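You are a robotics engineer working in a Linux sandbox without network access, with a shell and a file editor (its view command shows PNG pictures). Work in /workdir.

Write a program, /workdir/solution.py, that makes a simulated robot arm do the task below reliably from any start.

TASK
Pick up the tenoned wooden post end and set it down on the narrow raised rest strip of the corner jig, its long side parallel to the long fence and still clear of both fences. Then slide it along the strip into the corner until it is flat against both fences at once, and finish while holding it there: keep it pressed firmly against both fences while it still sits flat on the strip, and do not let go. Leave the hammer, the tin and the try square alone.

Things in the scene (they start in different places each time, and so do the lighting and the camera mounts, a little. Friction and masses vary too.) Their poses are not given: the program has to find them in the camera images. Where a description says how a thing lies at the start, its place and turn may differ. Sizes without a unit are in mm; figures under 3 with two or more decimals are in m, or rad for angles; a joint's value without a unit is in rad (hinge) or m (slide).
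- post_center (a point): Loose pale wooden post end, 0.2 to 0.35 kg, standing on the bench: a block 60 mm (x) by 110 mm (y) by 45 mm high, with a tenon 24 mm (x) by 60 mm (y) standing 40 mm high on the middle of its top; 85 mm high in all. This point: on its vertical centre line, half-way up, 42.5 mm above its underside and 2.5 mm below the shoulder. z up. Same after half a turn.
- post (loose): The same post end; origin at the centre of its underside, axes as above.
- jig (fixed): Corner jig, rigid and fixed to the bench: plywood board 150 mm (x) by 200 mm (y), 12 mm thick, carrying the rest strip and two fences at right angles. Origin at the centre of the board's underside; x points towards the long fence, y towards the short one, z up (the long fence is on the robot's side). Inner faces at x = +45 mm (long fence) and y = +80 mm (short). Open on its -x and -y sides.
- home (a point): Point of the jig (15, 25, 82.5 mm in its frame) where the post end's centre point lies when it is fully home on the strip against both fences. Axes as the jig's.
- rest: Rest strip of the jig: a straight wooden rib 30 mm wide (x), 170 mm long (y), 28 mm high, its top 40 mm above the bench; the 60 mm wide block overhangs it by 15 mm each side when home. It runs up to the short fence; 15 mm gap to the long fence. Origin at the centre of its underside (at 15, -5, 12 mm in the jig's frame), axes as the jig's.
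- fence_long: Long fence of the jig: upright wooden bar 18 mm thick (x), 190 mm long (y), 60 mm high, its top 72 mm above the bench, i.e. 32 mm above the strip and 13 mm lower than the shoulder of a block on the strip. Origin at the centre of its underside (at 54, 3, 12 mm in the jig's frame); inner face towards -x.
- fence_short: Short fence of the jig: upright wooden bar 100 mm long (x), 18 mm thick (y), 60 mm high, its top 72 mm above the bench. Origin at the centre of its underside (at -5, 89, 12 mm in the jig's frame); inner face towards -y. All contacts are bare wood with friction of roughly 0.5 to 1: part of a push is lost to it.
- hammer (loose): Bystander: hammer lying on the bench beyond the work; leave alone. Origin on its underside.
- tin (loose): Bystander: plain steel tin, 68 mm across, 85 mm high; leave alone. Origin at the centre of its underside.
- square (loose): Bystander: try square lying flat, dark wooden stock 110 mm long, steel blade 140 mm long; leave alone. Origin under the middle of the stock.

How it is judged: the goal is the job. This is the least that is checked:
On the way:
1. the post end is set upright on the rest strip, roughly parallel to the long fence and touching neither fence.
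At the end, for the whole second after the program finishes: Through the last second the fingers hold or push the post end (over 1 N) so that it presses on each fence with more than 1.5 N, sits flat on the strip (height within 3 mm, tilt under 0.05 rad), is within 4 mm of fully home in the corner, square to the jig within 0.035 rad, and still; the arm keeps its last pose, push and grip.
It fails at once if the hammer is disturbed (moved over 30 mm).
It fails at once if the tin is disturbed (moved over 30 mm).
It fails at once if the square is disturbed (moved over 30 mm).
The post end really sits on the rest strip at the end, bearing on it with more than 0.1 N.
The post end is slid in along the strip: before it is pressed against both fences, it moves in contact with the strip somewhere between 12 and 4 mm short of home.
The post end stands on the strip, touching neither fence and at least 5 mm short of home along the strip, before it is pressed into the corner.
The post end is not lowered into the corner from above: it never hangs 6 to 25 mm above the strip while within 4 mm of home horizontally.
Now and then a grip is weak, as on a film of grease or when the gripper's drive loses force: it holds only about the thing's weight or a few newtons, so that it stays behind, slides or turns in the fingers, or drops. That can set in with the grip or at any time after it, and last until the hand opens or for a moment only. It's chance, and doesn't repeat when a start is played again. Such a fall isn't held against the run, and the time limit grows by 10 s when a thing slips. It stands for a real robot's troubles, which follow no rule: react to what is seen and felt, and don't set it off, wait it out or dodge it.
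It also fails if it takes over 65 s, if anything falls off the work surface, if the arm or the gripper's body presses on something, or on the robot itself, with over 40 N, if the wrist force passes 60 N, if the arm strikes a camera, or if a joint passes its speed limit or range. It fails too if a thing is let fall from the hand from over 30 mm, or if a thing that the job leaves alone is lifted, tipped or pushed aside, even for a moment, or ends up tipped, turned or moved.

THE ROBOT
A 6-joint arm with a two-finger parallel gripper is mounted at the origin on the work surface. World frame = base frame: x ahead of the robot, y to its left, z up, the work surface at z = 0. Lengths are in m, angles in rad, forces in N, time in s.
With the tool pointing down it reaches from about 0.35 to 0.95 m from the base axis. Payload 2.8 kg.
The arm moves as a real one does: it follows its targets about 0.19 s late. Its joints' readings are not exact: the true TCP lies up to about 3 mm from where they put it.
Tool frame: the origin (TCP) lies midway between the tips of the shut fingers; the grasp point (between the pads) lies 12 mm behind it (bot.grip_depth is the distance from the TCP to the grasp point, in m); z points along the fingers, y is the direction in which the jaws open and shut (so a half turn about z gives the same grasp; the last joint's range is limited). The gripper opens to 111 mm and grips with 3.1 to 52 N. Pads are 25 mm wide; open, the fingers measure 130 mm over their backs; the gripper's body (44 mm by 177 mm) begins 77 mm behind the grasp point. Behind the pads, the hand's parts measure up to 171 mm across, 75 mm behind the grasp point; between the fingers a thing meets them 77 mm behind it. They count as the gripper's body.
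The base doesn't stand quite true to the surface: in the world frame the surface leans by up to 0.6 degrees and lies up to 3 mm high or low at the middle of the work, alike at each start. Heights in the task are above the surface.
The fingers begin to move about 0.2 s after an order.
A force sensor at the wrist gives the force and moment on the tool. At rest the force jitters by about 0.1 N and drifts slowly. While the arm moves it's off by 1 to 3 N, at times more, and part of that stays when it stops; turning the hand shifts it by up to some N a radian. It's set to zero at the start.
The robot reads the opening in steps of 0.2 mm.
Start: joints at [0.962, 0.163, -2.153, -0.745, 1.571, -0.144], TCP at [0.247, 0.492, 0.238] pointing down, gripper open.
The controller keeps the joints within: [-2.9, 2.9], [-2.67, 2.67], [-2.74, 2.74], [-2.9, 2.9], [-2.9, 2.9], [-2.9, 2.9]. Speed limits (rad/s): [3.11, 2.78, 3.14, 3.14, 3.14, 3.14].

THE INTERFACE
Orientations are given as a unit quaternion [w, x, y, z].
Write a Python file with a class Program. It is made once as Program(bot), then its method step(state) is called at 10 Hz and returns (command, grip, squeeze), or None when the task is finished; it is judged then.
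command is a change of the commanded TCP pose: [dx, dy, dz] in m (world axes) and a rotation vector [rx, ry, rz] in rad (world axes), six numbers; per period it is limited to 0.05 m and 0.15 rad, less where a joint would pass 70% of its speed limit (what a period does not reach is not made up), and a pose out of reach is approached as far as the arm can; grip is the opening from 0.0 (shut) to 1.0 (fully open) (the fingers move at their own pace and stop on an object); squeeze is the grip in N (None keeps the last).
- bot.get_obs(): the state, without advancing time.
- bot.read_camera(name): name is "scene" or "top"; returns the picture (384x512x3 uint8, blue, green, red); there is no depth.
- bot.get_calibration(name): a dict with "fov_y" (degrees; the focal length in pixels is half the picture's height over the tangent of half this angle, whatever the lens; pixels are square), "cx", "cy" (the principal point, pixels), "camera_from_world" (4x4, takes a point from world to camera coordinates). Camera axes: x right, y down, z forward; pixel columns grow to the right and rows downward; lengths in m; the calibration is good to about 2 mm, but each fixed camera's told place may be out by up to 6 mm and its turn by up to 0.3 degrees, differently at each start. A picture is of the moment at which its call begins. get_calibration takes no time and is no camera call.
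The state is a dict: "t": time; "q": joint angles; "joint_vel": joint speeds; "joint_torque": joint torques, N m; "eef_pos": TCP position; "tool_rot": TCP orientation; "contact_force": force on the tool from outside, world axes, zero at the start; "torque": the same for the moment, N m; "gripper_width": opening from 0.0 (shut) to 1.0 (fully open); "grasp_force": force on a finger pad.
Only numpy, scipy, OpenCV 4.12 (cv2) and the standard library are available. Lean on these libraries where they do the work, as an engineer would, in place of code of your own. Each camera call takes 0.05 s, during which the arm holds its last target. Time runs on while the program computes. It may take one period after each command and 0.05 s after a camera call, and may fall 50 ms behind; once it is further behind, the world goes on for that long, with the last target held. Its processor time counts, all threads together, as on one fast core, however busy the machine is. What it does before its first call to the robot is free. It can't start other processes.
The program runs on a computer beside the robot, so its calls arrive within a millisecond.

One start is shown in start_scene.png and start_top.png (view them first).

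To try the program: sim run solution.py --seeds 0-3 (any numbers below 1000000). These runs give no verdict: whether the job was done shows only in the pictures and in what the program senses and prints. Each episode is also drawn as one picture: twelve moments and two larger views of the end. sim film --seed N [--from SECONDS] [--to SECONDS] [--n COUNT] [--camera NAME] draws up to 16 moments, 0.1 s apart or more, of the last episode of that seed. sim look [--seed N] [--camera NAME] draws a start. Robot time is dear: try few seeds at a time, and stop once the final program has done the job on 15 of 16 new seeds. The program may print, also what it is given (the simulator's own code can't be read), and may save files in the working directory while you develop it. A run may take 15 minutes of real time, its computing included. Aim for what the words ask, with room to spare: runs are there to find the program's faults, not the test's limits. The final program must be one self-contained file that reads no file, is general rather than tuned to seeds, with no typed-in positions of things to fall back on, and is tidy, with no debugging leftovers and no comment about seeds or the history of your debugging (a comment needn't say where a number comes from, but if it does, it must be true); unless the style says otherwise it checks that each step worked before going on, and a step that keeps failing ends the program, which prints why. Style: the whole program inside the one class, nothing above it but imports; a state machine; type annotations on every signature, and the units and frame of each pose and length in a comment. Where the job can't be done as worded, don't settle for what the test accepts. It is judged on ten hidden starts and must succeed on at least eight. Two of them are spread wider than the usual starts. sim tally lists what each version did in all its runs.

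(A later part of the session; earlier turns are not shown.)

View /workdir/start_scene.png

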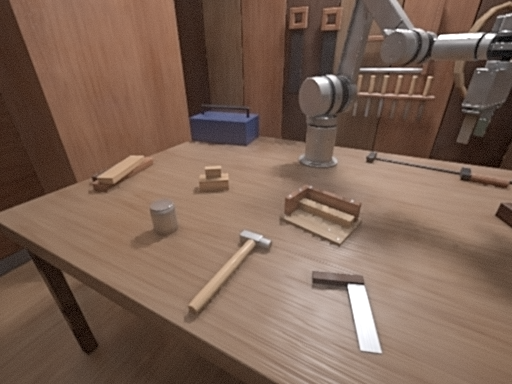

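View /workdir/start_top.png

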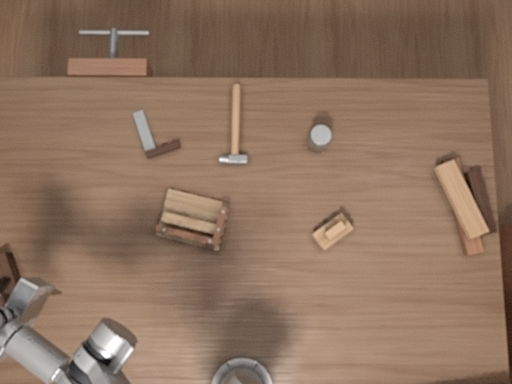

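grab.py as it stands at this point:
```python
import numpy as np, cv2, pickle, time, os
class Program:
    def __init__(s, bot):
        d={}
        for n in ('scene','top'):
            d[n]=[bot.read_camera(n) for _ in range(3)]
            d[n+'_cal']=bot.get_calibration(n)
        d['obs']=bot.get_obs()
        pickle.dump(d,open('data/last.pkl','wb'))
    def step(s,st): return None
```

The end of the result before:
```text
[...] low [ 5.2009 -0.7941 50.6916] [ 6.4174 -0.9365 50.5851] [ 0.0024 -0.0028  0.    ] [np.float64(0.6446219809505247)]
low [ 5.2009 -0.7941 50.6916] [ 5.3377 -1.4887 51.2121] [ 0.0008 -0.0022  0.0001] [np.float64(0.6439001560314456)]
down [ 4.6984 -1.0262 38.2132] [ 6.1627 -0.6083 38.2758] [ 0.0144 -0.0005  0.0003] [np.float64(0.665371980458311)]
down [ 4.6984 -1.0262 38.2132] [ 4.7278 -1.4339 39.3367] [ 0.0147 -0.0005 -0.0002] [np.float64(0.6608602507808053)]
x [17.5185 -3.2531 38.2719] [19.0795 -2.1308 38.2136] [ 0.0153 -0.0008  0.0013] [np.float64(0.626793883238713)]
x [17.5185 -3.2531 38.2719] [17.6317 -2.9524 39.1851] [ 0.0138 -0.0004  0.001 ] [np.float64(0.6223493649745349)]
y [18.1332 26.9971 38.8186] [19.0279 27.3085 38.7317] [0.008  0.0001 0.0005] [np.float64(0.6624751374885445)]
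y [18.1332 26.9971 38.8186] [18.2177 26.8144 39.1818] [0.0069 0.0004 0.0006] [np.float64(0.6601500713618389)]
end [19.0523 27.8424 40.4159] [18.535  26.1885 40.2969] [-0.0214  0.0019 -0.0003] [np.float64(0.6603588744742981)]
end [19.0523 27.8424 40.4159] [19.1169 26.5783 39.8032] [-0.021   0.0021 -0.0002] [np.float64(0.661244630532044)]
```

```bash
cd /workdir; cat > solution.py <<'E'
import itertools
from typing import Any, Generator, Optional

import cv2
import numpy as np
from numpy.typing import ArrayLike
from scipy.ndimage import maximum_filter
from scipy.optimize import least_squares
from scipy.spatial.transform import Rotation


class Program:
    """Sets the post end on the jig's strip, slides it into the corner and holds it there.

    States: look -> pick -> carry -> set_down -> slide -> press -> done, with regrip
    (the post slipped, but stands on the strip) and retreat (the post is not in the hand).
    A state is a generator: it yields one command a period and returns the next state.

    Units are m, rad, N and s unless noted. Poses are 4x4 matrices.
    """

    Motion = Generator[np.ndarray, None, bool]
    State = Generator[np.ndarray, None, str]

    # Shapes as boxes (low corner, high corner); m, each in the thing's own frame.
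    POST = np.array([[[-30, -55, 0], [30, 55, 45]], [[-12, -30, 45], [12, 30, 85]]]) / 1000
    JIG = np.array([[[-75, -100, 0], [75, 100, 12]], [[0, -90, 12], [30, 80, 40]],
                    [[45, -92, 12], [63, 98, 72]], [[-55, 80, 12], [45, 98, 72]]]) / 1000
    HOME = np.array([0.015, 0.025, 0.040])     # post's origin in the corner; m, jig frame
    LANDING = np.array([0.006, 0.003, 0.040])  # post's origin when set down; m, jig frame
    CARRY_HEIGHT = 0.105                       # post's underside above the bench; m
    # TCP pose with the jaws across the tenon, tips just above the shoulder; m, post frame.
    GRASP = np.array([[0, 1, 0, 0], [1, 0, 0, 0], [0, 0, -1, 0.052], [0, 0, 0, 1]])
    HALF_TURN = np.diag([-1.0, -1.0, 1.0, 1.0])  # about z of the frame it is applied in

    STROKE = 0.111   # full opening of the jaws; m
    SQUEEZE = 50.0   # N
    PERIOD = 0.1     # s
    LINKS = np.array([0.416, 0.351, 0.219, 0.232])  # upper arm, forearm, wrist, hand; m
    # In contact a joint's target must swing this far either way before the joint follows; rad.
    SLACK = np.array([2.6, 3.2, 3.0, 2.0, 0.0, 1.2]) / 1000

    BEARING = 10.0      # push on the strip; N
    GUIDING = 5.0       # push on the long fence while sliding; N
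    PRESSING = 10.0     # push on each fence at the end; N
    FORCE_GAIN = 1.2e-4  # m/s per N of force error
    YAW_GAIN = 0.008    # rad/s per N m

    # Spread of a fit about its starting pose: x, y, z in m, then turns in rad; thing's frame.
    ON_BENCH = (0.02, 0.02, 0.002, 0.004, 0.004, 0.2)
    IN_JAWS = (0.0005, 0.01, 0.01, 0.2, 0.005, 0.005)
    MIN_SUPPORT = 0.42  # share of a shape's edges that the pictures must confirm
    MAX_VISITS = 4      # entries into one state before giving up

    # ------------------------------------------------------------------ state machine

    def __init__(self, bot: Any) -> None:
        self.bot = bot
        self.obs = bot.get_obs()
        self.cameras = {}  # 3x4 projections from world (m) to pixels
        self.eyes = {}     # camera centres; m, world frame
        self.images = {}   # latest pictures, in Lab colour
        for name in ("top", "scene"):
            cal = bot.get_calibration(name)
            focal = 192 / np.tan(np.radians(cal["fov_y"]) / 2)
            lens = np.array([[focal, 0, cal["cx"]], [0, focal, cal["cy"]], [0, 0, 1]])
            self.cameras[name] = lens @ cal["camera_from_world"][:3]
            self.eyes[name] = np.linalg.inv(cal["camera_from_world"])[:3, 3]

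        self.park = self.tcp()       # TCP pose out of the cameras' way; m, world frame
        self.target = self.tcp()     # commanded TCP pose; m, world frame
        self.jig = None              # jig's pose; m, world frame
        self.post = None             # post's pose where last seen loose; m, world frame
        self.hand = self.GRASP       # TCP pose; m, post frame
        self.opening = self.STROKE   # commanded gap between the jaws; m
        self.holding = False
        self.tare = np.zeros(6)      # wrist reading with the post hanging free; N and N m, world axes
        self.slack = np.zeros(6)     # where each joint's target stands within SLACK; rad
        self.friction = 1.0          # sliding friction coefficient of the post on the jig

        self.states = {"look": self.look, "pick": self.pick, "carry": self.carry,
                       "set_down": self.set_down, "slide": self.slide, "press": self.press,
                       "regrip": self.regrip, "retreat": self.retreat}
        self.visits = dict.fromkeys(self.states, 0)
        self.enter("look")

    def step(self, state: dict[str, Any]) -> Optional[tuple[np.ndarray, float, float]]:
        self.obs = state
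        if self.holding and self.gap() < 0.012:
            self.enter(self.report("the post has left the fingers", "retreat"))
        while self.running is not None:
            try:
                command = next(self.running)
            except StopIteration as end:
                self.enter(end.value)
                continue
            self.target[:3, 3] += command[:3]
            self.target[:3, :3] = Rotation.from_rotvec(command[3:]).as_matrix() @ self.target[:3, :3]
            return command, self.opening / self.STROKE, self.SQUEEZE
        return None

    def enter(self, name: str) -> None:
        """Starts a state; "done", "failed" and a state entered too often end the program."""
        self.running = None
        if name in self.states:
            self.visits[name] += 1
            if self.visits[name] > self.MAX_VISITS:
                self.report(f"giving up after {self.MAX_VISITS} tries at '{name}'", "failed")
            else:
                self.running = self.states[name]()

    def report(self, reason: str, next_state: str) -> str:
        print(f"{self.obs['t']:.1f} s: {reason} -> {next_state}")
        return next_state

    # ------------------------------------------------------------------ states

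    def look(self) -> State:
        """Finds the jig (once) and the post."""
        yield from self.wait(self.PERIOD)
        self.photograph("top", "scene")
        if self.jig is None:
            jig, support, shifts = self.find(self.JIG, np.eye(4), 2 * np.pi)
            if support < self.MIN_SUPPORT:
                return self.report("the jig is not in sight", "look")
            self.jig = jig
            # Correct both cameras so that they agree with each other at the jig.
            for camera, shift in zip(self.cameras.values(), shifts):
                camera[:2] += np.outer(shift, camera[2])
        self.post, support, _ = self.find(self.POST, np.eye(4), np.pi)
        if support < self.MIN_SUPPORT:
            return self.report("the post is not in sight", "look")
        return "pick"

    def pick(self) -> State:
        """Grips the tenon and lifts the post."""
        grasp = self.handy(self.post @ self.GRASP, self.post @ self.HALF_TURN @ self.GRASP)
        self.hand = self.GRASP
        self.opening = 0.056
        yield from self.move(self.raised(grasp, 0.07), 0.5)
        yield from self.settle()
        if not (yield from self.move(grasp, 0.09, guard=8.0)):
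            return self.report("the fingers met something on the way to the tenon", "retreat")
        yield from self.wait(0.3)
        if not (yield from self.close()):
            return self.report("no firm grip on the tenon", "retreat")
        yield from self.move(self.raised(grasp, self.CARRY_HEIGHT - self.post[2, 3]), 0.15)
        return "carry"

    def carry(self) -> State:
        """Brings the post to just above the strip, clear of both fences."""
        yield from self.move(self.raised(self.landing(), self.CARRY_HEIGHT - self.LANDING[2]), 0.35, bow=0.1)
        yield from self.settle()
        if not self.update_hand():
            return self.report("the post cannot be seen in the fingers", "carry")
        yield from self.move(self.raised(self.landing(), self.CARRY_HEIGHT - self.LANDING[2]), 0.1)
        yield from self.move(self.raised(self.landing(), 0.007), 0.07, guard=6.0)
        yield from self.settle()
        yield from self.zero_wrist()
        return "set_down"

    def set_down(self) -> State:
        """Lowers the post until it bears on the strip."""
        self.slack = self.SLACK * np.clip(np.linalg.solve(self.jacobian(), [0, 0, -1, 0, 0, 0]), -1, 1)
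        while (load := -self.push()[2]) < 0.7 * self.BEARING:
            if self.place()[2] < self.LANDING[2] - 0.008:
                return self.report("the post does not bear on the strip", "regrip")
            yield self.comply([0, 0, -0.003 if load < 2 else -0.0006])
        return "slide"

    def slide(self) -> State:
        """Slides the post over the strip to the long fence, then along both to the short one."""
        self.level = self.place()[2]
        for axis, fence in enumerate(("long", "short")):
            if not (yield from self.slide_to_fence(axis)):
                return self.report(f"the post slipped before it met the {fence} fence", "regrip")
        return "press"

    def press(self) -> State:
        """Builds up the push into the corner, stops the arm and checks by force and by eye."""
        drag = self.friction * (self.BEARING + self.GUIDING)
        wanted = np.array([self.PRESSING, self.PRESSING + 0.7 * drag, -self.BEARING])  # N, jig axes
        calm = 0
        for _ in range(60):
            error = wanted - self.push()[:3]
            calm = calm + 1 if np.abs(error).max() < 1.5 else 0
            if calm == 5:
                break
            if self.slipping():
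                return self.report("the post slipped in the corner", "regrip")
            yield self.comply(self.FORCE_GAIN * error, square_up=True)
        yield from self.wait(0.6)
        home = self.jig @ self.pose(self.HOME)
        self.photograph("scene")
        seen, support, _ = self.fit(self.POST[:1], home, self.IN_JAWS)
        distance, angle = self.apart(seen, home)
        if support < self.MIN_SUPPORT or distance > 0.003 or angle > 0.035:
            return self.report("the post is not seen flat in the corner", "regrip")
        if self.slipping():
            return self.report("the post slipped in the corner", "regrip")
        push = self.push()[:3]
        if np.abs(wanted - push).max() > 3.5:
            return self.report("the push did not hold", "press")
        return self.report(f"holding the post in the corner with {push.round(1)} N in jig axes", "done")

    def regrip(self) -> State:
        return "failed"
        yield

    def retreat(self) -> State:
        """Opens the hand and takes the arm out of the cameras' way."""
        self.holding = False
        self.opening = 0.056
        yield from self.settle()
        yield from self.move(self.raised(self.target, self.park[2, 3] - self.target[2, 3]), 0.3)
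        yield from self.move(self.park, 0.6)
        return "look"

    # ------------------------------------------------------------------ moving freely

    def wait(self, seconds: float) -> Motion:
        for _ in range(round(seconds / self.PERIOD)):
            yield np.zeros(6)
        return True

    def settle(self) -> Motion:
        """Waits for the arm to stop, and takes the pose it reached as its target."""
        yield from self.wait(0.5)
        for _ in range(10):
            before = self.tcp()
            yield np.zeros(6)
            if self.apart(before, self.tcp())[0] < 0.0002:
                break
        self.target = self.tcp()
        return True

    def move(self, goal: np.ndarray, speed: float, guard: float = np.inf, bow: float = 0.0) -> Motion:
        """Swings the TCP round the base to goal (m, world frame) at up to speed (m/s).

        The middle of a long path is drawn up to bow (m) towards the base, away from the
        bystanders. Returns False, at once, if the wrist force changes by guard (N).
        """
        (start, turn), (end, end_turn) = self.polar(self.target), self.polar(goal)
        twist = (end_turn * turn.inv()).as_rotvec()
        radius = (start[0] + end[0]) / 2
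        length = np.linalg.norm((end - start) * [1, radius, 1])
        bow = max(0.0, min(bow, length / 4, radius - 0.42))
        seconds = 1.5 * max(length / speed, np.linalg.norm(twist) / 1.7, abs(end[1] - start[1]) / 1.3,
                            np.linalg.norm(twist + [0, 0, end[1] - start[1]]) / 1.3)
        force = self.obs["contact_force"]
        for time in np.linspace(0, 1, int(seconds / self.PERIOD) + 2)[1:]:
            if np.linalg.norm(self.obs["contact_force"] - force) > guard:
                yield self.towards(self.raised(self.tcp(), 0.003))
                return False
            share = time * time * (3 - 2 * time)
            reach, bearing, height = start + share * (end - start) - [4 * bow * share * (1 - share), 0, 0]
            local = self.pose([reach, 0, height], (Rotation.from_rotvec(share * twist) * turn).as_rotvec())
            yield self.towards(self.pose(turn=[0, 0, bearing]) @ local)
        return True

    def towards(self, goal: np.ndarray) -> np.ndarray:
        """The command that makes goal (m, world frame) the TCP's target."""
        turn = Rotation.from_matrix(goal[:3, :3] @ self.target[:3, :3].T)
        return np.r_[goal[:3, 3] - self.target[:3, 3], turn.as_rotvec()]

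    def handy(self, *choices: np.ndarray) -> np.ndarray:
        """Of equivalent TCP poses (m, world frame), the nearest within the last joint's range."""
        def roll(pose: np.ndarray) -> float:
            jaws = self.polar(pose)[1].apply([0, 1, 0])
            return np.arctan2(jaws[0], -jaws[1])

        return min(choices, key=lambda pose: (abs(roll(pose)) > 2.4, abs(roll(pose) - roll(self.target))))

    def landing(self) -> np.ndarray:
        """The TCP pose (m, world frame) that stands the held post at LANDING."""
        post = self.jig @ self.pose(self.LANDING)
        return self.handy(post @ self.hand, post @ self.HALF_TURN @ self.hand)

    def close(self) -> Motion:
        """Shuts the jaws; returns whether they hold the tenon firmly."""
        self.opening = 0.0
        yield from self.wait(0.8)
        self.holding = abs(self.gap() - 0.024) < 0.003 and self.obs["grasp_force"] > self.SQUEEZE / 2
        return self.holding

    # ------------------------------------------------------------------ moving in contact

    def zero_wrist(self) -> Motion:
        readings = []
        for _ in range(3):
            yield np.zeros(6)
            readings.append(np.r_[self.obs["contact_force"], self.obs["torque"]])
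        self.tare = np.mean(readings, axis=0)
        return True

    def slide_to_fence(self, axis: int) -> Motion:
        """Slides along a jig axis until more than friction resists; False if the post slips."""
        wanted = np.array([self.GUIDING, 0, -self.BEARING])  # N, jig axes
        guided = np.array([axis == 1, False, True])          # axes held by force
        ratios = []
        self.friction = 1.0
        while not self.slipping() and (left := self.HOME[axis] - self.place()[axis]) > -0.012:
            push = self.push()[:3]
            load = max(np.abs(push[guided]).sum(), 1.0)
            if push[axis] > self.friction * load + 3:
                return left < 0.012
            velocity = self.FORCE_GAIN * (wanted - push) * guided
            velocity[axis] = np.interp(left, [0.006, 0.012], [0.003, 0.007]) if ratios else 0.003
            yield self.comply(velocity, square_up=axis == 1)
            advance = left - (self.HOME[axis] - self.place()[axis])
            if advance > 0.75 * velocity[axis] * self.PERIOD:
                ratios.append(push[axis] / load)
            if len(ratios) >= 4:
                self.friction = float(np.clip(np.median(ratios[-8:]), 0.1, 1.1))
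        return False

    def comply(self, velocity: ArrayLike, square_up: bool = False) -> np.ndarray:
        """The command for a TCP velocity (m/s, jig axes) in contact.

        Friction holds a reversing joint while the others move on, which would dig the post
        into the jig, so each joint's target is hurried across its slack. With square_up the
        hand also yields to the moment about the vertical, to lay the post flat on the fence.
        """
        spin = -self.YAW_GAIN * self.push()[5] * square_up
        twist = np.r_[self.jig[:3, :3] @ velocity, spin * self.jig[:3, 2]] * self.PERIOD
        jacobian = self.jacobian()
        slack = np.clip(self.slack + 8 * np.linalg.solve(jacobian, twist), -self.SLACK, self.SLACK)
        twist += jacobian @ (slack - self.slack)
        self.slack = slack
        return twist

    def jacobian(self) -> np.ndarray:
        """TCP motion (m and rad, world axes) per rad of each joint."""
        q, tcp = self.obs["q"], self.tcp()
        out, side, up = Rotation.from_rotvec([0, 0, q[0]]).as_matrix().T
        pitch = np.cumsum(q[1:4] * [1, -1, 1])
        links = np.vstack([np.outer(np.sin(pitch), out) + np.outer(np.cos(pitch), up), tcp[:3, 2]])
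        levers = np.cumsum((self.LINKS[:, None] * links)[::-1], axis=0)[::-1]
        axes = np.array([up, side, -side, side, links[2], links[3]])
        return np.hstack([np.cross(axes, [tcp[:3, 3], *levers, np.zeros(3)]), axes]).T

    # ------------------------------------------------------------------ feeling

    def tcp(self) -> np.ndarray:
        """Measured TCP pose; m, world frame."""
        turn = Rotation.from_quat(self.obs["tool_rot"], scalar_first=True)
        return self.pose(self.obs["eef_pos"], turn.as_rotvec())

    def gap(self) -> float:
        """Measured gap between the jaws; m."""
        return self.obs["gripper_width"] * self.STROKE

    def place(self) -> np.ndarray:
        """Origin of the held post, going by the arm; m, jig frame."""
        return (np.linalg.inv(self.jig) @ self.tcp() @ np.linalg.inv(self.hand))[:3, 3]

    def push(self) -> np.ndarray:
        """Force (N) and moment about the wrist (N m) that the post puts on the jig; jig axes."""
        wrench = self.tare - np.r_[self.obs["contact_force"], self.obs["torque"]]
        return (wrench.reshape(2, 3) @ self.jig[:3, :3]).ravel()

    def slipping(self) -> bool:
        """Whether the squeeze has faded or the fingers are sinking down the tenon."""
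        return self.obs["grasp_force"] < self.SQUEEZE / 2 or self.place()[2] < self.level - 0.0015

    # ------------------------------------------------------------------ seeing

    def photograph(self, *names: str) -> None:
        """Takes new pictures with these cameras, stressing colour over light and shade."""
        self.images = {}
        for name in names:
            picture = np.mean([self.bot.read_camera(name) for _ in range(2)], axis=0, dtype=np.float32)
            self.images[name] = cv2.cvtColor(picture / 255, cv2.COLOR_BGR2Lab) * np.float32([1, 2, 2])

    def update_hand(self) -> bool:
        """Looks whether the post has slid or turned between the pads; False if it is not seen."""
        self.photograph("scene")
        expected = self.tcp() @ np.linalg.inv(self.hand)
        seen, support, _ = self.fit(self.POST[:1], expected, self.IN_JAWS)
        distance, angle = self.apart(seen, expected)
        if support >= self.MIN_SUPPORT and (distance > 0.005 or angle > 0.03):
            self.hand = np.linalg.inv(seen) @ self.tcp()
        return support >= self.MIN_SUPPORT

    def find(self, boxes: np.ndarray, rest: np.ndarray, sweep: float) -> tuple[np.ndarray, float, np.ndarray]:
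        """The best fit among the guesses of scan()."""
        fits = [self.fit(boxes, guess, self.ON_BENCH) for guess in self.scan(boxes, rest, sweep)]
        return max(fits, key=lambda fit: fit[1])

    def scan(self, boxes: np.ndarray, rest: np.ndarray, sweep: float) -> list[np.ndarray]:
        """Likely poses (m, world frame) of a shape, from its level edges in the top picture.

        The pose rest (m, world frame) is turned about z by up to sweep (rad) and moved over
        all of the bench that the arm can reach.
        """
        cell, corner = 0.004, np.array([0.1, -0.75])  # grid pitch and first cell; m, world frame
        columns, rows, border = 225, 375, 40
        points, tangents = self.edges(boxes, self.apply(np.linalg.inv(rest), [0, 0, 1]), 0.012)
        points, tangents = self.apply(rest, points), tangents @ rest[:3, :3].T
        level = np.abs(tangents[:, 2]) < 0.1
        points, signs = points[level], np.where(np.abs(tangents[level, 0]) > 0.5, -1, 1)
        heights, layers = np.unique(points[:, 2].round(4), return_inverse=True)
        fields = []  # per height: the edges' directions as cosine and sine of twice their angle
        for height in heights:
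            plane = np.array([[cell, 0, corner[0]], [0, cell, corner[1]], [0, 0, height], [0, 0, 1]])
            plan = cv2.warpPerspective(self.images["top"], self.cameras["top"] @ plane, (columns, rows),
                                       flags=cv2.INTER_LINEAR | cv2.WARP_INVERSE_MAP,
                                       borderMode=cv2.BORDER_REPLICATE)
            gx, gy = cv2.Sobel(plan, -1, 1, 0) / 8, cv2.Sobel(plan, -1, 0, 1) / 8
            energy = (gx * gx + gy * gy).sum(2) + 6
            fields.append([np.pad(cv2.GaussianBlur(part.sum(2) / energy, (0, 0), 0.7), border)
                           for part in (gx * gx - gy * gy, 2 * gx * gy)])
        yaws = np.arange(0, sweep, np.radians(6), dtype=np.float32)
        scores = np.zeros((len(yaws), rows, columns), np.float32)
        for score, yaw in zip(scores, yaws):
            aligned = [cosine * np.cos(2 * yaw) + sine * np.sin(2 * yaw) for cosine, sine in fields]
            cells = np.rint(self.apply(self.pose(turn=[0, 0, yaw]), points)[:, :2] / cell).astype(int)
            for (u, v), layer, sign in zip(cells + border, layers, signs.tolist()):
                score += sign * aligned[layer][v:v + rows, u:u + columns]
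        best = scores.max(0)
        v, u = np.nonzero(best == maximum_filter(best, 7))
        places = corner + cell * np.c_[u, v]
        reach = np.linalg.norm(places, axis=1)
        ranked = np.argsort(-best[v, u] * ((reach > 0.3) & (reach < 1.0)))[:5]
        return [self.pose([*places[i], 0], [0, 0, yaws[scores[:, v[i], u[i]].argmax()]]) @ rest for i in ranked]

    def fit(self, boxes: np.ndarray, guess: np.ndarray, spread: ArrayLike) -> tuple[np.ndarray, float, np.ndarray]:
        """Pulls a shape's edges from the pose guess (m, world frame) onto the pictures' edges.

        Returns the pose (m, world frame), the share of edges confirmed, and for each camera
        the shift (pixels) that takes up its calibration error.
        """
        outlines = {name: self.edges(boxes, self.apply(np.linalg.inv(guess), self.eyes[name]), 0.005)
                    for name in self.images}

        def posed(x: np.ndarray) -> np.ndarray:
            return guess @ self.pose(*(x[:6] * spread).reshape(2, 3))

        def pixels(x: np.ndarray, lead: float = 0.0) -> list[np.ndarray]:
            pose = posed(x)
            return [self.project(name, self.apply(pose, points + lead * tangents)) + shift
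                    for (name, (points, tangents)), shift in zip(outlines.items(), x[6:].reshape(-1, 2))]

        def misses(x: np.ndarray) -> np.ndarray:
            return ((np.concatenate(pixels(x)) - found) * normals).sum(1)

        def residuals(x: np.ndarray) -> np.ndarray:
            miss = misses(x)
            return np.r_[2 * np.sqrt(weights) * miss / (1 + (miss / (0.3 * span)) ** 2) ** 0.25, x]

        solution = np.zeros(6 + 2 * len(outlines))
        for span in (3, 2, 1.5, 1, 1, 0.8):
            matches = [self.nearest_edges(name, at, ahead - at, span)
                       for name, at, ahead in zip(outlines, pixels(solution), pixels(solution, 0.001))]
            found, normals, weights = map(np.concatenate, zip(*matches))
            solution = least_squares(residuals, solution, method="lm", ftol=1e-3).x
        support = np.mean(weights * np.exp(-0.5 * (misses(solution) / 0.6) ** 2))
        return posed(solution), float(support), solution[6:].reshape(-1, 2)

    def nearest_edges(self, name: str, pixels: np.ndarray, tangents: np.ndarray,
                      span: float) -> tuple[np.ndarray, np.ndarray, np.ndarray]:
        """Searches about span pixels across an outline: edge pixels, normals, weights (0 to 1)."""
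        tangents = tangents / np.linalg.norm(tangents, axis=1, keepdims=True)
        normals = tangents[:, ::-1] * [-1, 1]
        offsets = np.linspace(-6, 6, 49)
        lines = pixels[:, None] + offsets[:, None] * normals[:, None]
        profiles = np.mean([cv2.remap(self.images[name], np.float32(lines + along * tangents[:, None]), None,
                                      cv2.INTER_CUBIC, borderMode=cv2.BORDER_REPLICATE)
                            for along in (-1, 0, 1)], axis=0)
        slopes, offsets = np.linalg.norm(profiles[:, 4:] - profiles[:, :-4], axis=2), offsets[2:-2]
        slopes *= slopes == maximum_filter(slopes, (1, 3))
        best = (slopes / (slopes + 4) * np.exp(-0.5 * (offsets / span) ** 2)).argmax(1)
        contrast = slopes[np.arange(len(best)), best] ** 2
        return pixels + offsets[best, None] * normals, normals, contrast / (contrast + 9)

    @staticmethod
    def edges(boxes: np.ndarray, eye: np.ndarray, pitch: float) -> tuple[np.ndarray, np.ndarray]:
        """Points pitch apart on the edges visible from eye, and their tangents; m, shape's frame."""
        points, tangents = [], []
        for (low, high), axis in itertools.product(boxes, range(3)):
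            ticks = list(zip(low, high))
            ticks[axis] = np.linspace(low[axis], high[axis], int((high - low)[axis] / pitch) + 2)[1:-1]
            points += itertools.product(*ticks)
            tangents += [np.eye(3)[axis]] * (len(points) - len(tangents))
        points, tangents = np.array(points), np.array(tangents)
        visible = np.ones(len(points), bool)
        for low, high in boxes:
            crossings = (np.array([[low + 1e-4], [high - 1e-4]]) - points) / (eye - points + 1e-12)
            visible &= crossings.min(0).max(1).clip(0) > crossings.max(0).min(1)
        return points[visible], tangents[visible]

    def project(self, name: str, points: np.ndarray) -> np.ndarray:
        """Pixels of points (m, world frame) in a camera."""
        rays = self.apply(self.cameras[name], points)
        return rays[..., :2] / rays[..., 2:]

    # ------------------------------------------------------------------ geometry

    @staticmethod
    def pose(place: ArrayLike = (0, 0, 0), turn: ArrayLike = (0, 0, 0)) -> np.ndarray:
        """A pose from a place (m) and a rotation vector (rad), in the frame they are given in."""
        pose = np.eye(4)
        pose[:3, :3], pose[:3, 3] = cv2.Rodrigues(np.array(turn, float))[0], place
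        return pose

    @staticmethod
    def apply(pose: np.ndarray, points: ArrayLike) -> np.ndarray:
        """Takes points (m) from a pose's own frame to the frame it is given in."""
        return points @ pose[:3, :3].T + pose[:3, 3]

    @classmethod
    def raised(cls, pose: np.ndarray, height: float) -> np.ndarray:
        """A pose (m, world frame) moved up by height (m)."""
        return cls.pose([0, 0, height]) @ pose

    @staticmethod
    def apart(first: np.ndarray, second: np.ndarray) -> tuple[float, float]:
        """Distance (m) and angle (rad) between two poses in the same frame."""
        change = np.linalg.inv(first) @ second
        return np.linalg.norm(change[:3, 3]), Rotation.from_matrix(change[:3, :3]).magnitude()

    @staticmethod
    def polar(pose: np.ndarray) -> tuple[np.ndarray, Rotation]:
        """A world pose as reach (m), bearing (rad), height (m), and its turn less the bearing."""
        x, y, z = pose[:3, 3]
        bearing = np.arctan2(y, x)
        turn = Rotation.from_rotvec([0, 0, -bearing]) * Rotation.from_matrix(pose[:3, :3])
        return np.array([np.hypot(x, y), bearing, z]), turn
E
cat > tail.py <<'E'

import pickle
Base=Program
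class Program(Base):
    def __init__(s,bot):
        s.log=[];s.shots=[];s.name='';super().__init__(bot)
    def enter(s,n):
        s.name=n;s.t0=s.obs['t']
        print('  [%.1f %s]'%(s.obs['t'],n),*(((s.place()*1e3).round(1),s.push().round(2)[[0,1,2,5]],'mu %.2f'%s.friction) if n in('slide','press','done','regrip') else ()))
        super().enter(n)
    def photograph(s,*n):
        super().photograph(*n);s.shots.append((s.name,s.obs,{k:v.astype(np.float16) for k,v in s.images.items()},{k:v.copy() for k,v in s.cameras.items()},s.eyes,s.hand))
    def fit(s,b,g,sp,*a,**k):
        r=super().fit(b,g,sp,*a,**k)
        if s.name!='look':
            d=np.linalg.inv(g)@r[0];print('     fit',(d[:3,3]*1e3).round(1),Rotation.from_matrix(d[:3,:3]).as_rotvec().round(3),round(r[1],2))
        return r
    def step(s,st):
        r=super().step(st)
        if s.jig is not None: s.log.append((s.name,st,s.place(),s.push(),s.slack.copy(),s.friction,(s.target[:3,3]-st['eef_pos'])@s.jig[:3,:3]))
        if r is None or (st['t']>64 and len(s.log)%20==0): pickle.dump((s.log,s.shots,s.jig),open('data/last.pkl','wb'))
        return r if r is None else s.inject(r)
    def inject(s,r): return r
E
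cat > go.sh <<'E'
#!/bin/bash
# usage: [INJ=file] go.sh seeds...
cat solution.py tail.py $INJ > dev.py
for s in "$@"; do sim run dev.py --seeds $s | grep -v '^1 run'; mv data/last.pkl data/r$s.pkl; done
E
chmod +x go.sh
cat > show.py <<'E'
import pickle,sys,numpy as np
log=pickle.load(open(f'data/r{sys.argv[1]}.pkl','rb'))[0];k=int(sys.argv[2]) if len(sys.argv)>2 else 2
a,b=(map(float,sys.argv[3:5]) if len(sys.argv)>3 else (None,None))
f=lambda v,p=1:' '.join('%5.*f'%(p,x) for x in v)
for i,(n,st,pl,pu,sl,mu,e) in enumerate(log):
    if (n in('set_down','slide','press','done','regrip') if a is None else a<=st['t']<=b) and i%k==0:
        print('%.1f'%st['t'],n[:5],f(pl*1e3),'|F',f(pu[:3]),f(pu[5:],2),'|s',f(sl[[0,1,2,3]]*1e3),'|e',f(e*1e3),'mu %.2f g %.1f %.0f'%(mu,st['gripper_width']*111,st['grasp_force']))
E
./go.sh 1; python3 show.py 1
```

```text
seed 1: ran (33.88 s, 0.98 s of it while the program computed)
  peaks (forces smoothed over 0.04 s; joint_speed as a share of its limit): {'wrist_N': 16.66, 'joint_speed': 0.41}
  printed:
      [0.0 look]
      [0.1 pick]
      [6.9 carry]
         fit [ 0.  -8.3 -1.2] [-0.052 -0.002 -0.001] 0.56
      [13.2 set_down]
      [15.4 slide] [ 6.5  2.1 40.5] [-1.41  0.65 -7.57 -0.05] mu 1.00
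      [27.2 press] [17.8 28.3 39.7] [  4.81   6.92 -10.71   0.03] mu 0.23
    32.6 s: the post slipped in the corner -> regrip
      [32.6 regrip] [17.8 29.3 38.8] [  7.94   7.38 -11.73   0.06] mu 0.23
      [32.6 failed]
seed 1 drawn, picture: /workdir/pics/film_16_1.png
13.2 set_d   6.1   3.0  46.6 |F  -0.0   0.0   0.1  0.00 |s   0.0   3.2  -1.0  -2.0 |e  -0.0   0.0   0.4 mu 1.00 g 23.9 50
13.4 set_d   6.1   3.0  46.6 |F   0.0   0.3  -0.0  0.00 |s   0.0   3.2  -1.9  -2.0 |e   0.2  -0.4  -0.5 mu 1.00 g 23.9 50
13.6 set_d   6.4   2.4  45.7 |F  -0.7   0.1   0.4  0.01 |s   0.0   3.2  -2.8  -2.0 |e   0.1  -0.3  -0.4 mu 1.00 g 23.9 50
13.8 set_d   6.6   1.9  44.8 |F   0.0  -0.0   0.4 -0.00 |s   0.0   3.2  -3.0  -2.0 |e  -0.0   0.0  -0.2 mu 1.00 g 23.9 50
14.0 set_d   6.6   1.7  44.2 |F   0.2   0.2   0.2  0.01 |s   0.1   3.2  -3.0  -2.0 |e  -0.1   0.2  -0.2 mu 1.00 g 23.9 50
14.2 set_d   6.6   1.7  43.6 |F   0.5  -0.4  -0.0  0.01 |s   0.1   3.2  -3.0  -2.0 |e  -0.1   0.2  -0.2 mu 1.00 g 23.9 50
14.4 set_d   6.6   1.7  43.1 |F  -0.2   0.0   0.3  0.01 |s   0.1   3.2  -3.0  -2.0 |e  -0.1   0.2  -0.2 mu 1.00 g 23.9 50
14.6 set_d   6.6   1.7  42.5 |F  -0.2   0.4   0.6  0.00 |s   0.1   3.2  -3.0  -2.0 |e  -0.1   0.2  -0.3 mu 1.00 g 23.9 50
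14.8 set_d   6.7   1.7  41.8 |F   0.1  -0.1   0.3  0.01 |s   0.1   3.2  -3.0  -2.0 |e  -0.1   0.2  -0.2 mu 1.00 g 23.9 50
15.0 set_d   6.7   1.7  41.2 |F   0.2   0.2   0.2  0.00 |s   0.1   3.2  -3.0  -2.0 |e  -0.1   0.2  -0.2 mu 1.00 g 23.9 50
15.2 set_d   6.6   1.8  40.7 |F  -0.6   0.1  -1.7 -0.01 |s   0.1   3.2  -3.0  -2.0 |e  -0.1   0.1  -0.3 mu 1.00 g 23.9 50
15.4 slide   6.5   2.1  40.5 |F  -1.4   0.6  -7.6 -0.05 |s  -2.6   3.1  -3.0  -2.0 |e   1.5   0.6  -0.1 mu 1.00 g 23.9 50
15.6 slide   6.5   2.3  40.4 |F  -2.0   1.4  -9.1 -0.04 |s  -2.6   1.7  -3.0  -2.0 |e   2.0   0.7   0.7 mu 1.00 g 23.9 50
15.8 slide   6.3   2.4  40.5 |F  -0.8   1.5  -7.2  0.00 |s  -2.6   1.3  -3.0  -2.0 |e   2.7   0.7   0.7 mu 1.00 g 23.9 50
16.0 slide   6.4   2.3  40.7 |F   0.7  -0.5  -8.0  0.05 |s  -2.6   0.8  -3.0  -2.0 |e   3.1   1.0   0.8 mu 1.00 g 23.9 50
16.2 slide   6.4   2.2  40.7 |F   1.5  -1.2  -7.8  0.06 |s  -2.6   0.4  -3.0  -2.0 |e   3.7   1.2   0.9 mu 1.00 g 23.9 50
16.4 slide   6.5   2.0  40.7 |F   1.0  -1.8  -8.3  0.04 |s  -2.6  -0.2  -3.0  -2.0 |e   4.1   1.5   1.1 mu 1.00 g 23.9 50
16.6 slide   6.6   1.8  40.7 |F   0.8  -2.0  -8.7  0.04 |s  -2.6  -1.1  -3.0  -2.0 |e   4.6   1.8   1.6 mu 1.00 g 23.9 50
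16.8 slide   6.7   1.6  40.7 |F   0.6  -2.0  -9.4  0.04 |s  -2.6  -2.5  -3.0  -2.0 |e   5.0   2.3   2.3 mu 1.00 g 23.9 50
17.0 slide   6.8   1.5  40.7 |F   0.7  -2.3 -10.3  0.05 |s  -2.6  -3.2  -3.0  -2.0 |e   5.5   2.6   2.7 mu 1.00 g 23.9 50
17.2 slide   7.4   1.4  40.6 |F   2.4  -0.6 -11.2  0.11 |s  -2.6  -3.2  -3.0  -2.0 |e   5.6   2.7   2.8 mu 1.00 g 23.9 50
17.4 slide   8.0   1.4  40.5 |F   2.9  -0.3 -12.0  0.13 |s  -2.6  -3.2  -3.0  -2.0 |e   5.7   2.7   2.9 mu 1.00 g 23.9 50
17.6 slide   8.7   1.4  40.5 |F   3.4  -0.4 -13.6  0.14 |s  -2.6  -3.2  -3.0  -2.0 |e   5.6   2.7   3.0 mu 0.24 g 23.9 50
17.8 slide   9.4   1.5  40.4 |F   3.7  -0.1 -14.8  0.15 |s  -2.6  -3.2  -3.0  -2.0 |e   5.5   2.6   3.2 mu 0.24 g 23.9 50
18.0 slide  10.0   1.5  40.3 |F   3.6  -0.6 -15.3  0.17 |s  -2.6  -3.2  -3.0  -2.0 |e   5.6   2.6   3.4 mu 0.24 g 23.9 50
18.2 slide  10.6   1.6  40.3 |F   3.5  -0.4 -15.2  0.14 |s  -2.6  -3.2  -3.0  -2.0 |e   5.5   2.5   3.6 mu 0.25 g 23.9 50
18.4 slide  11.4   1.4  40.5 |F   2.7  -0.8 -11.7  0.12 |s  -2.6  -3.2  -3.0  -2.0 |e   5.3   2.7   3.5 mu 0.24 g 23.9 50
18.6 slide  12.1   1.3  40.4 |F   2.7  -0.9 -11.9  0.11 |s  -2.6  -3.2  -3.0  -2.0 |e   5.3   2.8   3.6 mu 0.23 g 23.9 50
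18.8 slide  12.8   1.2  40.4 |F   2.6  -0.8 -12.2  0.11 |s  -2.6  -3.2  -3.0  -2.0 |e   5.2   2.8   3.7 mu 0.23 g 23.9 50
19.0 slide  13.4   1.1  40.3 |F   2.8  -1.1 -12.3  0.15 |s  -2.6  -3.2  -3.0  -2.0 |e   5.2   2.9   3.8 mu 0.23 g 23.9 50
19.2 slide  14.1   1.0  40.3 |F   2.3  -0.8 -11.7  0.13 |s  -2.6  -3.2  -3.0  -2.0 |e   5.2   3.0   3.9 mu 0.23 g 23.9 50
19.4 slide  14.6   1.0  40.4 |F   2.9  -0.8 -11.3  0.12 |s  -2.6  -3.2  -3.0  -2.0 |e   5.2   3.0   3.8 mu 0.23 g 23.9 50
19.6 slide  15.3   1.0  40.4 |F   2.7  -0.9 -11.0  0.11 |s  -2.6  -3.2  -3.0  -2.0 |e   5.1   3.0   3.9 mu 0.23 g 23.9 50
19.8 slide  15.9   0.9  40.4 |F   2.5  -1.0 -11.1  0.12 |s  -2.6  -3.2  -3.0  -2.0 |e   5.1   3.0   3.9 mu 0.23 g 23.9 50
20.0 slide  16.6   0.9  40.4 |F   2.4  -0.4 -10.8  0.14 |s  -2.6  -3.2  -3.0  -2.0 |e   5.1   3.1   3.9 mu 0.24 g 23.9 50
20.2 slide  17.2   0.9  40.4 |F   2.5  -0.5 -10.6  0.12 |s  -2.6  -3.2  -3.0  -2.0 |e   5.1   3.1   3.9 mu 0.23 g 23.9 50
20.4 slide  17.5   0.9  40.4 |F   5.4  -0.9  -9.5  0.21 |s  -2.6  -1.5   3.0   2.0 |e   4.2   5.4   3.9 mu 1.00 g 23.9 50
20.6 slide  17.5   0.8  40.4 |F   6.4  -0.0  -8.5  0.27 |s  -2.6   2.6   3.0   2.0 |e   4.4   5.2   1.7 mu 1.00 g 23.9 50
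20.8 slide  17.5   0.9  40.4 |F   7.0   0.3  -8.3  0.31 |s  -2.6   3.2   3.0   2.0 |e   4.4   5.7   1.4 mu 1.00 g 23.9 50
21.0 slide  17.5   0.9  40.4 |F   7.5   1.0  -8.2  0.36 |s  -2.6   3.2   3.0   2.0 |e   4.3   6.3   1.3 mu 1.00 g 23.9 50
21.2 slide  17.5   0.9  40.4 |F   7.8   1.3  -7.7  0.38 |s  -2.6   3.2   3.0   2.0 |e   4.2   6.8   1.3 mu 1.00 g 23.9 50
21.4 slide  17.5   1.9  40.8 |F   5.6   1.3  -1.3  0.30 |s  -2.6   3.2   3.0   2.0 |e   4.2   7.3   0.7 mu 1.00 g 23.9 50
21.6 slide  17.6   3.0  40.8 |F   5.4   1.5  -1.3  0.29 |s  -2.6   3.2   3.0   2.0 |e   4.1   7.6   0.5 mu 1.00 g 23.9 50
21.8 slide  17.6   4.9  40.6 |F   7.4   2.3  -3.5  0.35 |s  -2.6   3.2   3.0   2.0 |e   4.0   7.1   0.5 mu 0.19 g 23.9 50
22.0 slide  17.6   6.6  40.6 |F   6.6   2.7  -4.4  0.33 |s  -2.6   3.2   3.0   2.0 |e   4.0   6.8   0.4 mu 0.19 g 23.9 50
22.2 slide  17.7   8.1  40.5 |F   6.2   3.0  -5.5  0.28 |s  -2.6   3.2   3.0   2.0 |e   3.9   6.7   0.4 mu 0.22 g 23.9 50
22.4 slide  17.7   9.6  40.4 |F   5.0   2.4  -6.6  0.25 |s  -2.6   3.2   3.0   2.0 |e   3.9   6.6   0.3 mu 0.23 g 23.9 50
22.6 slide  17.7  11.1  40.4 |F   5.2   2.8  -7.5  0.23 |s  -2.6   3.2   3.0   2.0 |e   3.9   6.5   0.3 mu 0.22 g 23.9 50
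22.8 slide  17.7  12.5  40.3 |F   4.6   2.9  -8.0  0.22 |s  -2.6   3.2   3.0   2.0 |e   3.9   6.5   0.3 mu 0.21 g 23.9 50
23.0 slide  17.7  14.0  40.3 |F   4.6   2.8  -8.5  0.20 |s  -2.6   3.2   3.0   2.0 |e   3.9   6.4   0.3 mu 0.21 g 23.9 50
23.2 slide  17.7  15.4  40.3 |F   4.3   2.9  -8.4  0.19 |s  -2.6   3.2   3.0   2.0 |e   3.9   6.1   0.2 mu 0.21 g 23.9 50
23.4 slide  17.7  16.6  40.3 |F   4.2   3.0  -8.9  0.18 |s  -2.6   3.2   3.0   2.0 |e   3.9   5.8   0.2 mu 0.23 g 23.9 50
23.6 slide  17.7  17.7  40.3 |F   3.7   3.4  -8.8  0.13 |s  -2.6   3.2   3.0   2.0 |e   3.9   5.6   0.3 mu 0.23 g 23.9 50
23.8 slide  17.7  18.6  40.3 |F   4.2   2.9  -8.9  0.14 |s  -2.6   3.2   3.0   2.0 |e   4.0   5.4   0.2 mu 0.24 g 23.9 50
24.0 slide  17.7  19.3  40.2 |F   4.5   3.3  -9.0  0.13 |s  -2.6   3.2   3.0   2.0 |e   4.0   5.3   0.2 mu 0.23 g 23.9 50
24.2 slide  17.7  19.9  40.2 |F   3.9   3.1  -9.4  0.10 |s  -2.6   3.2   3.0   2.0 |e   4.0   5.3   0.2 mu 0.23 g 23.9 50
24.4 slide  17.7  20.5  40.2 |F   4.0   3.2  -9.0  0.11 |s  -2.6   3.2   3.0   2.0 |e   4.0   5.3   0.2 mu 0.23 g 23.9 50
24.6 slide  17.7  21.2  40.2 |F   4.3   3.2  -9.1  0.07 |s  -2.6   3.2   3.0   2.0 |e   4.0   5.2   0.2 mu 0.23 g 23.9 50
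24.8 slide  17.7  21.7  40.2 |F   4.5   3.5  -9.1  0.08 |s  -2.6   3.2   3.0   2.0 |e   4.0   5.3   0.2 mu 0.24 g 23.9 50
25.0 slide  17.7  22.4  40.2 |F   4.3   3.1  -9.2  0.03 |s  -2.6   3.2   3.0   2.0 |e   4.0   5.2   0.2 mu 0.24 g 23.9 50
25.2 slide  17.7  23.0  40.1 |F   4.5   3.3  -9.6  0.04 |s  -2.6   3.2   3.0   2.0 |e   4.1   5.3   0.2 mu 0.24 g 23.9 50
25.4 slide  17.7  23.6  40.2 |F   4.5   3.4  -9.6  0.04 |s  -2.6   3.2   3.0   2.0 |e   4.1   5.2   0.2 mu 0.23 g 23.9 50
25.6 slide  17.7  24.2  40.2 |F   4.5   3.4  -9.6  0.03 |s  -2.6   3.2   3.0   2.0 |e   4.1   5.2   0.2 mu 0.23 g 23.9 50
25.8 slide  17.7  24.8  40.1 |F   4.6   3.4  -9.7  0.01 |s  -2.6   3.2   3.0   2.0 |e   4.1   5.2   0.2 mu 0.23 g 23.9 50
26.0 slide  17.7  25.4  40.1 |F   4.7   3.5  -9.6  0.02 |s  -2.6   3.2   3.0   2.0 |e   4.1   5.2   0.2 mu 0.23 g 23.9 50
26.2 slide  17.7  26.0  40.1 |F   4.7   3.3  -9.5  0.05 |s  -2.6   3.2   3.0   2.0 |e   4.1   5.2   0.2 mu 0.23 g 23.9 50
26.4 slide  17.7  26.6  40.1 |F   4.4   3.4  -9.7  0.00 |s  -2.6   3.2   3.0   2.0 |e   4.1   5.2   0.2 mu 0.23 g 23.9 50
26.6 slide  17.7  27.2  40.1 |F   4.7   3.3  -9.5  0.02 |s  -2.6   3.2   3.0   2.0 |e   4.1   5.2   0.2 mu 0.23 g 23.9 50
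26.8 slide  17.7  27.8  40.1 |F   4.6   3.4  -9.8  0.05 |s  -2.6   3.2   3.0   2.0 |e   4.1   5.2   0.2 mu 0.23 g 23.9 50
27.0 slide  17.8  28.0  39.9 |F   4.7   5.3 -10.6  0.18 |s  -2.6   3.2   3.0   2.0 |e   4.1   5.5   0.4 mu 0.23 g 23.9 50
27.2 press  17.8  28.3  39.7 |F   4.8   6.9 -10.7  0.03 |s  -2.6   3.2   3.0   2.0 |e   4.2   5.6   0.7 mu 0.23 g 23.9 50
27.4 press  17.8  28.5  39.5 |F   5.8   7.6 -10.2  0.06 |s  -2.6   3.2   3.0   2.0 |e   4.3   5.5   0.8 mu 0.23 g 23.9 50
27.6 press  17.8  28.5  39.5 |F   5.9   8.6 -10.7  0.01 |s  -2.6   3.1   3.0   2.0 |e   4.4   5.6   0.9 mu 0.23 g 23.9 50
27.8 press  17.7  28.6  39.5 |F   6.3   9.1 -10.8  0.00 |s  -2.6   2.8   3.0   2.0 |e   4.5   5.7   1.2 mu 0.23 g 23.9 50
28.0 press  17.7  28.5  39.5 |F   5.9   9.0 -11.0  0.03 |s  -2.6   2.4   3.0   2.0 |e   4.5   5.9   1.4 mu 0.23 g 23.9 50
28.2 press  17.7  28.6  39.5 |F   6.3   9.2 -11.1  0.03 |s  -2.6   1.9   3.0   2.0 |e   4.6   6.0   1.7 mu 0.23 g 23.9 50
28.4 press  17.7  28.6  39.5 |F   6.8   7.7  -9.2  0.17 |s  -2.6   2.1   3.0   2.0 |e   4.6   6.0   1.6 mu 0.23 g 23.9 50
28.6 press  17.7  28.6  39.5 |F   8.1   7.7  -8.2 -0.04 |s  -2.6   3.2   3.0   2.0 |e   4.8   5.9   0.9 mu 0.23 g 23.9 50
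28.8 press  17.8  28.6  39.4 |F   8.7   8.2  -8.2  0.01 |s  -2.6   3.2   3.0   2.0 |e   4.8   5.9   0.9 mu 0.23 g 23.9 50
29.0 press  17.8  28.6  39.4 |F   8.6   8.7  -8.7  0.01 |s  -2.6   3.2   3.0   2.0 |e   4.8   6.1   0.9 mu 0.23 g 23.9 50
29.2 press  17.7  28.7  39.5 |F   8.6   8.9  -8.9  0.02 |s  -2.6   3.2   3.0   2.0 |e   4.8   6.1   0.8 mu 0.23 g 23.9 50
29.4 press  17.7  28.6  39.4 |F   8.6   8.7  -8.7  0.01 |s  -2.6   3.2   3.0   2.0 |e   4.9   6.2   0.8 mu 0.23 g 23.9 50
29.6 press  17.7  28.6  39.5 |F   8.3   8.6  -8.7  0.01 |s  -2.6   3.2   3.0   2.0 |e   4.9   6.3   0.8 mu 0.23 g 23.9 50
29.8 press  17.7  28.8  39.3 |F   5.7   9.1  -9.7  0.08 |s  -2.6   3.2   3.0   1.6 |e   5.0   6.2   1.0 mu 0.23 g 23.9 50
30.0 press  17.7  29.0  39.1 |F   8.0   9.8 -10.0  0.01 |s  -2.6   3.2   3.0   2.0 |e   5.1   6.0   1.1 mu 0.23 g 23.9 50
30.2 press  17.7  29.0  39.1 |F   8.2  10.6 -10.0  0.00 |s  -2.6   3.2   3.0   2.0 |e   5.1   6.1   1.1 mu 0.23 g 23.9 50
30.4 press  17.7  29.1  39.1 |F   8.8  10.4 -10.2 -0.00 |s  -2.6   3.2   3.0   2.0 |e   5.1   6.1   1.1 mu 0.23 g 23.9 50
30.6 press  17.7  29.0  39.1 |F   9.4  10.5 -10.2  0.06 |s  -2.6   3.2   3.0   2.0 |e   5.1   6.2   1.1 mu 0.23 g 23.9 50
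30.8 press  17.7  29.1  39.1 |F   9.9   9.8  -9.1 -0.08 |s  -2.6   3.2   3.0   2.0 |e   5.2   6.2   1.1 mu 0.23 g 23.9 50
31.0 press  17.7  29.0  39.1 |F   9.9   9.5  -9.0 -0.08 |s  -2.6   3.2   3.0   2.0 |e   5.1   6.3   1.1 mu 0.23 g 23.9 50
31.2 press  17.8  29.1  39.1 |F  10.0   9.6  -8.9 -0.02 |s  -2.6   3.2   3.0   2.0 |e   5.1   6.3   1.0 mu 0.23 g 23.9 50
31.4 press  17.7  29.0  39.1 |F   9.8   9.3  -8.9 -0.02 |s  -2.6   3.2   3.0   2.0 |e   5.2   6.4   1.0 mu 0.23 g 23.9 50
31.6 press  17.7  29.1  39.1 |F   9.8   9.6  -8.9 -0.02 |s  -2.6   3.2   3.0   2.0 |e   5.1   6.5   1.0 mu 0.23 g 23.9 50
31.8 press  17.8  29.0  39.1 |F  10.0   9.9  -9.0 -0.00 |s  -2.6   3.2   3.0   2.0 |e   5.1   6.6   1.0 mu 0.23 g 23.9 50
32.0 press  17.8  29.1  39.1 |F   8.3  12.1  -9.2 -0.00 |s  -2.6   3.2   2.6   0.8 |e   5.2   6.5   1.1 mu 0.23 g 23.9 50
32.2 press  17.8  29.1  39.0 |F   8.2  12.2  -9.3 -0.01 |s  -2.6   3.2   2.2  -0.0 |e   5.2   6.5   1.2 mu 0.23 g 23.9 50
32.4 press  17.7  29.1  39.1 |F   8.1  12.1  -9.2 -0.00 |s  -2.6   3.2   1.8  -0.9 |e   5.3   6.5   1.2 mu 0.23 g 23.9 50
```

```bash
cd /workdir; cat > shots.py <<'E'
import pickle,sys,numpy as np,cv2
from scipy.spatial.transform import Rotation as R
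from solution import Program as P
ims=[]
for sd in sys.argv[1:]:
  log,shots,J=pickle.load(open(f'data/r{sd}.pkl','rb'))
  for name,obs,im,cams,eyes,hand in shots:
    if name=='look': continue
    s=P.__new__(P);s.obs=obs;s.images={k:v.astype(np.float32) for k,v in im.items()};s.cameras=cams;s.eyes=eyes;s.jig=J
    g=s.tcp()@np.linalg.inv(hand);T,sup,sh=s.fit(s.POST[:1],g,s.IN_JAWS)
    d=np.linalg.inv(g)@T;print(sd,name,(d[:3,3]*1e3).round(1),R.from_matrix(d[:3,:3]).as_rotvec().round(3),sup,sh)
    bgr=(cv2.cvtColor(s.images['scene']/np.float32([1,2,2]),cv2.COLOR_Lab2BGR)*255).astype(np.uint8)
    c=s.project('scene',s.apply(g,[0,0,.03]));k=10
    a=cv2.warpAffine(bgr,np.array([[k,0,300-k*c[0]],[0,k,300-k*c[1]]]),(600,600),flags=cv2.INTER_CUBIC);b=a.copy()
    for X,col,o in((g,(0,0,255),0),(T,(0,255,0),sh[0])):
        for q in s.project('scene',s.apply(X,s.edges(s.POST[:1],s.apply(np.linalg.inv(X),eyes['scene']),.005)[0]))+o: cv2.circle(b,tuple(np.rint((q-c)*k+300).astype(int).tolist()),2,col,-1)
    ims.append(np.hstack([a,b]))
cv2.imwrite('pics/s.png',np.vstack(ims))
E
python3 shots.py 1
```

View /workdir/pics/s.png

```text
1 carry [ 0.  -8.3 -1.2] [-0.052 -0.002 -0.001] 0.5574176801973382 [[ 0.44367291 -0.22509756]]
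```

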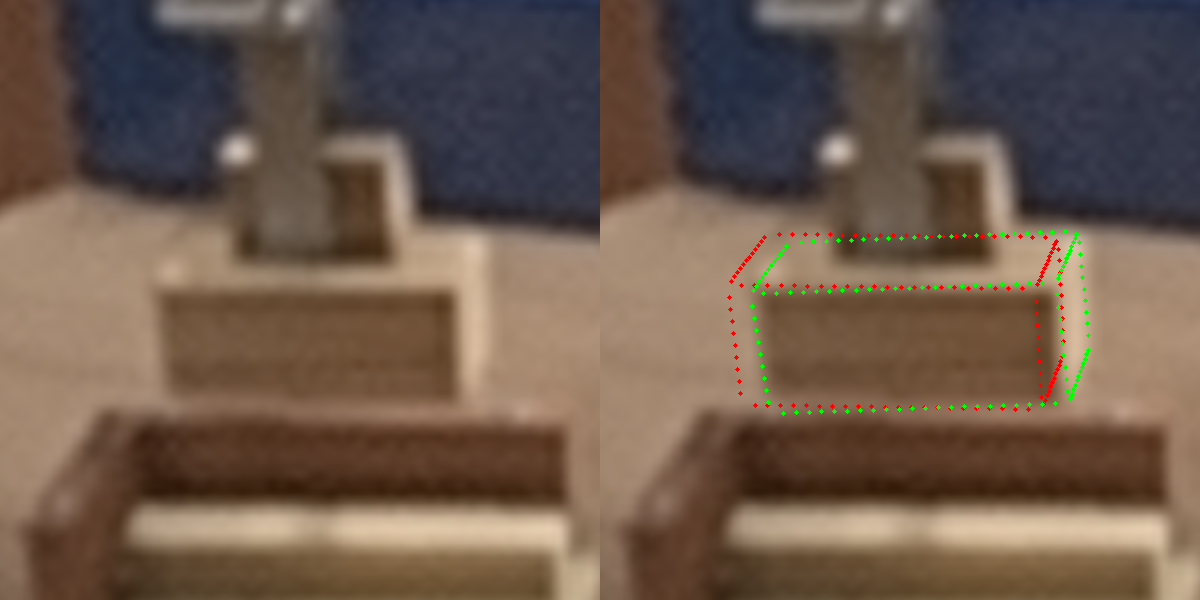

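```bash
cd /workdir; cat > lin.py <<'E'
import pickle,numpy as np,cv2,time
from solution import Program as P
from scipy.spatial.transform import Rotation as R
np.set_printoptions(precision=2,suppress=True,linewidth=200)
class Bot:
    def __init__(s,i): s.D=pickle.load(open(f'data/s{i}.pkl','rb'));s.k=0
    def get_obs(s): return s.D['obs']
    def get_calibration(s,n): return s.D[n+'_cal']
    def read_camera(s,n): s.k+=1;return s.D[n][s.k%3]
if __name__=='__main__':
  for mode in(0,1):
    out=[]
    for i in range(12):
        s=P(Bot(i));s.photograph('top','scene')
        if mode:
            for im in s.images.values():
                Y=((im[...,0]+16)/116)**3;im[...,0]=22*Y/cv2.GaussianBlur(Y,(0,0),8)
        I=s.images;row=[]
        for B,sw in((s.JIG,2*np.pi),(s.POST,np.pi)):
            s.images=I;F=sorted([s.fit(B,g,s.ON_BENCH) for g in s.scan(B,np.eye(4),sw)],key=lambda f:-f[1]);T=F[0][0];y=[]
            for n in I: s.images={n:I[n]};X=s.fit(B,T,s.ON_BENCH)[0];y.append(np.degrees(np.arctan2(X[1,0],X[0,0])))
            row+=[F[0][1],F[1][1],y[0]-y[1],*(T[:2,2]*1e3),T[2,3]*1e3]
        out.append(row)
    o=np.array(out);print(mode,'\nmean',o.mean(0),'\nstd',o.std(0),'\nmin',o.min(0),'\nmax',o.max(0))
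E
OMP_NUM_THREADS=1 python3 lin.py
```

```text
0 
mean [ 0.63  0.35 -0.36  3.73 -5.61 -0.15  0.62  0.35  0.31  1.1  -1.27 -0.4 ] 
std [0.04 0.06 0.32 2.43 3.59 1.94 0.03 0.03 1.33 2.1  2.3  0.98] 
min [  0.56   0.29  -0.91  -0.08 -11.39  -3.78   0.57   0.31  -3.26  -2.62  -5.83  -1.62] 
max [ 0.7   0.5   0.28  8.18 -0.23  4.34  0.68  0.4   1.93  3.92  2.01  1.21]
1 
mean [ 0.63  0.35 -0.35  0.77 -6.55 -0.84  0.62  0.36 -0.04  0.38 -1.35 -0.82] 
std [0.04 0.06 0.25 1.79 3.09 1.83 0.03 0.03 1.08 2.09 1.68 1.01] 
min [  0.56   0.29  -0.91  -2.55 -10.5   -4.22   0.56   0.32  -2.59  -3.49  -4.68  -2.18] 
max [ 0.69  0.53  0.07  3.46 -0.55  2.95  0.66  0.39  1.73  3.28  1.05  0.94]
```

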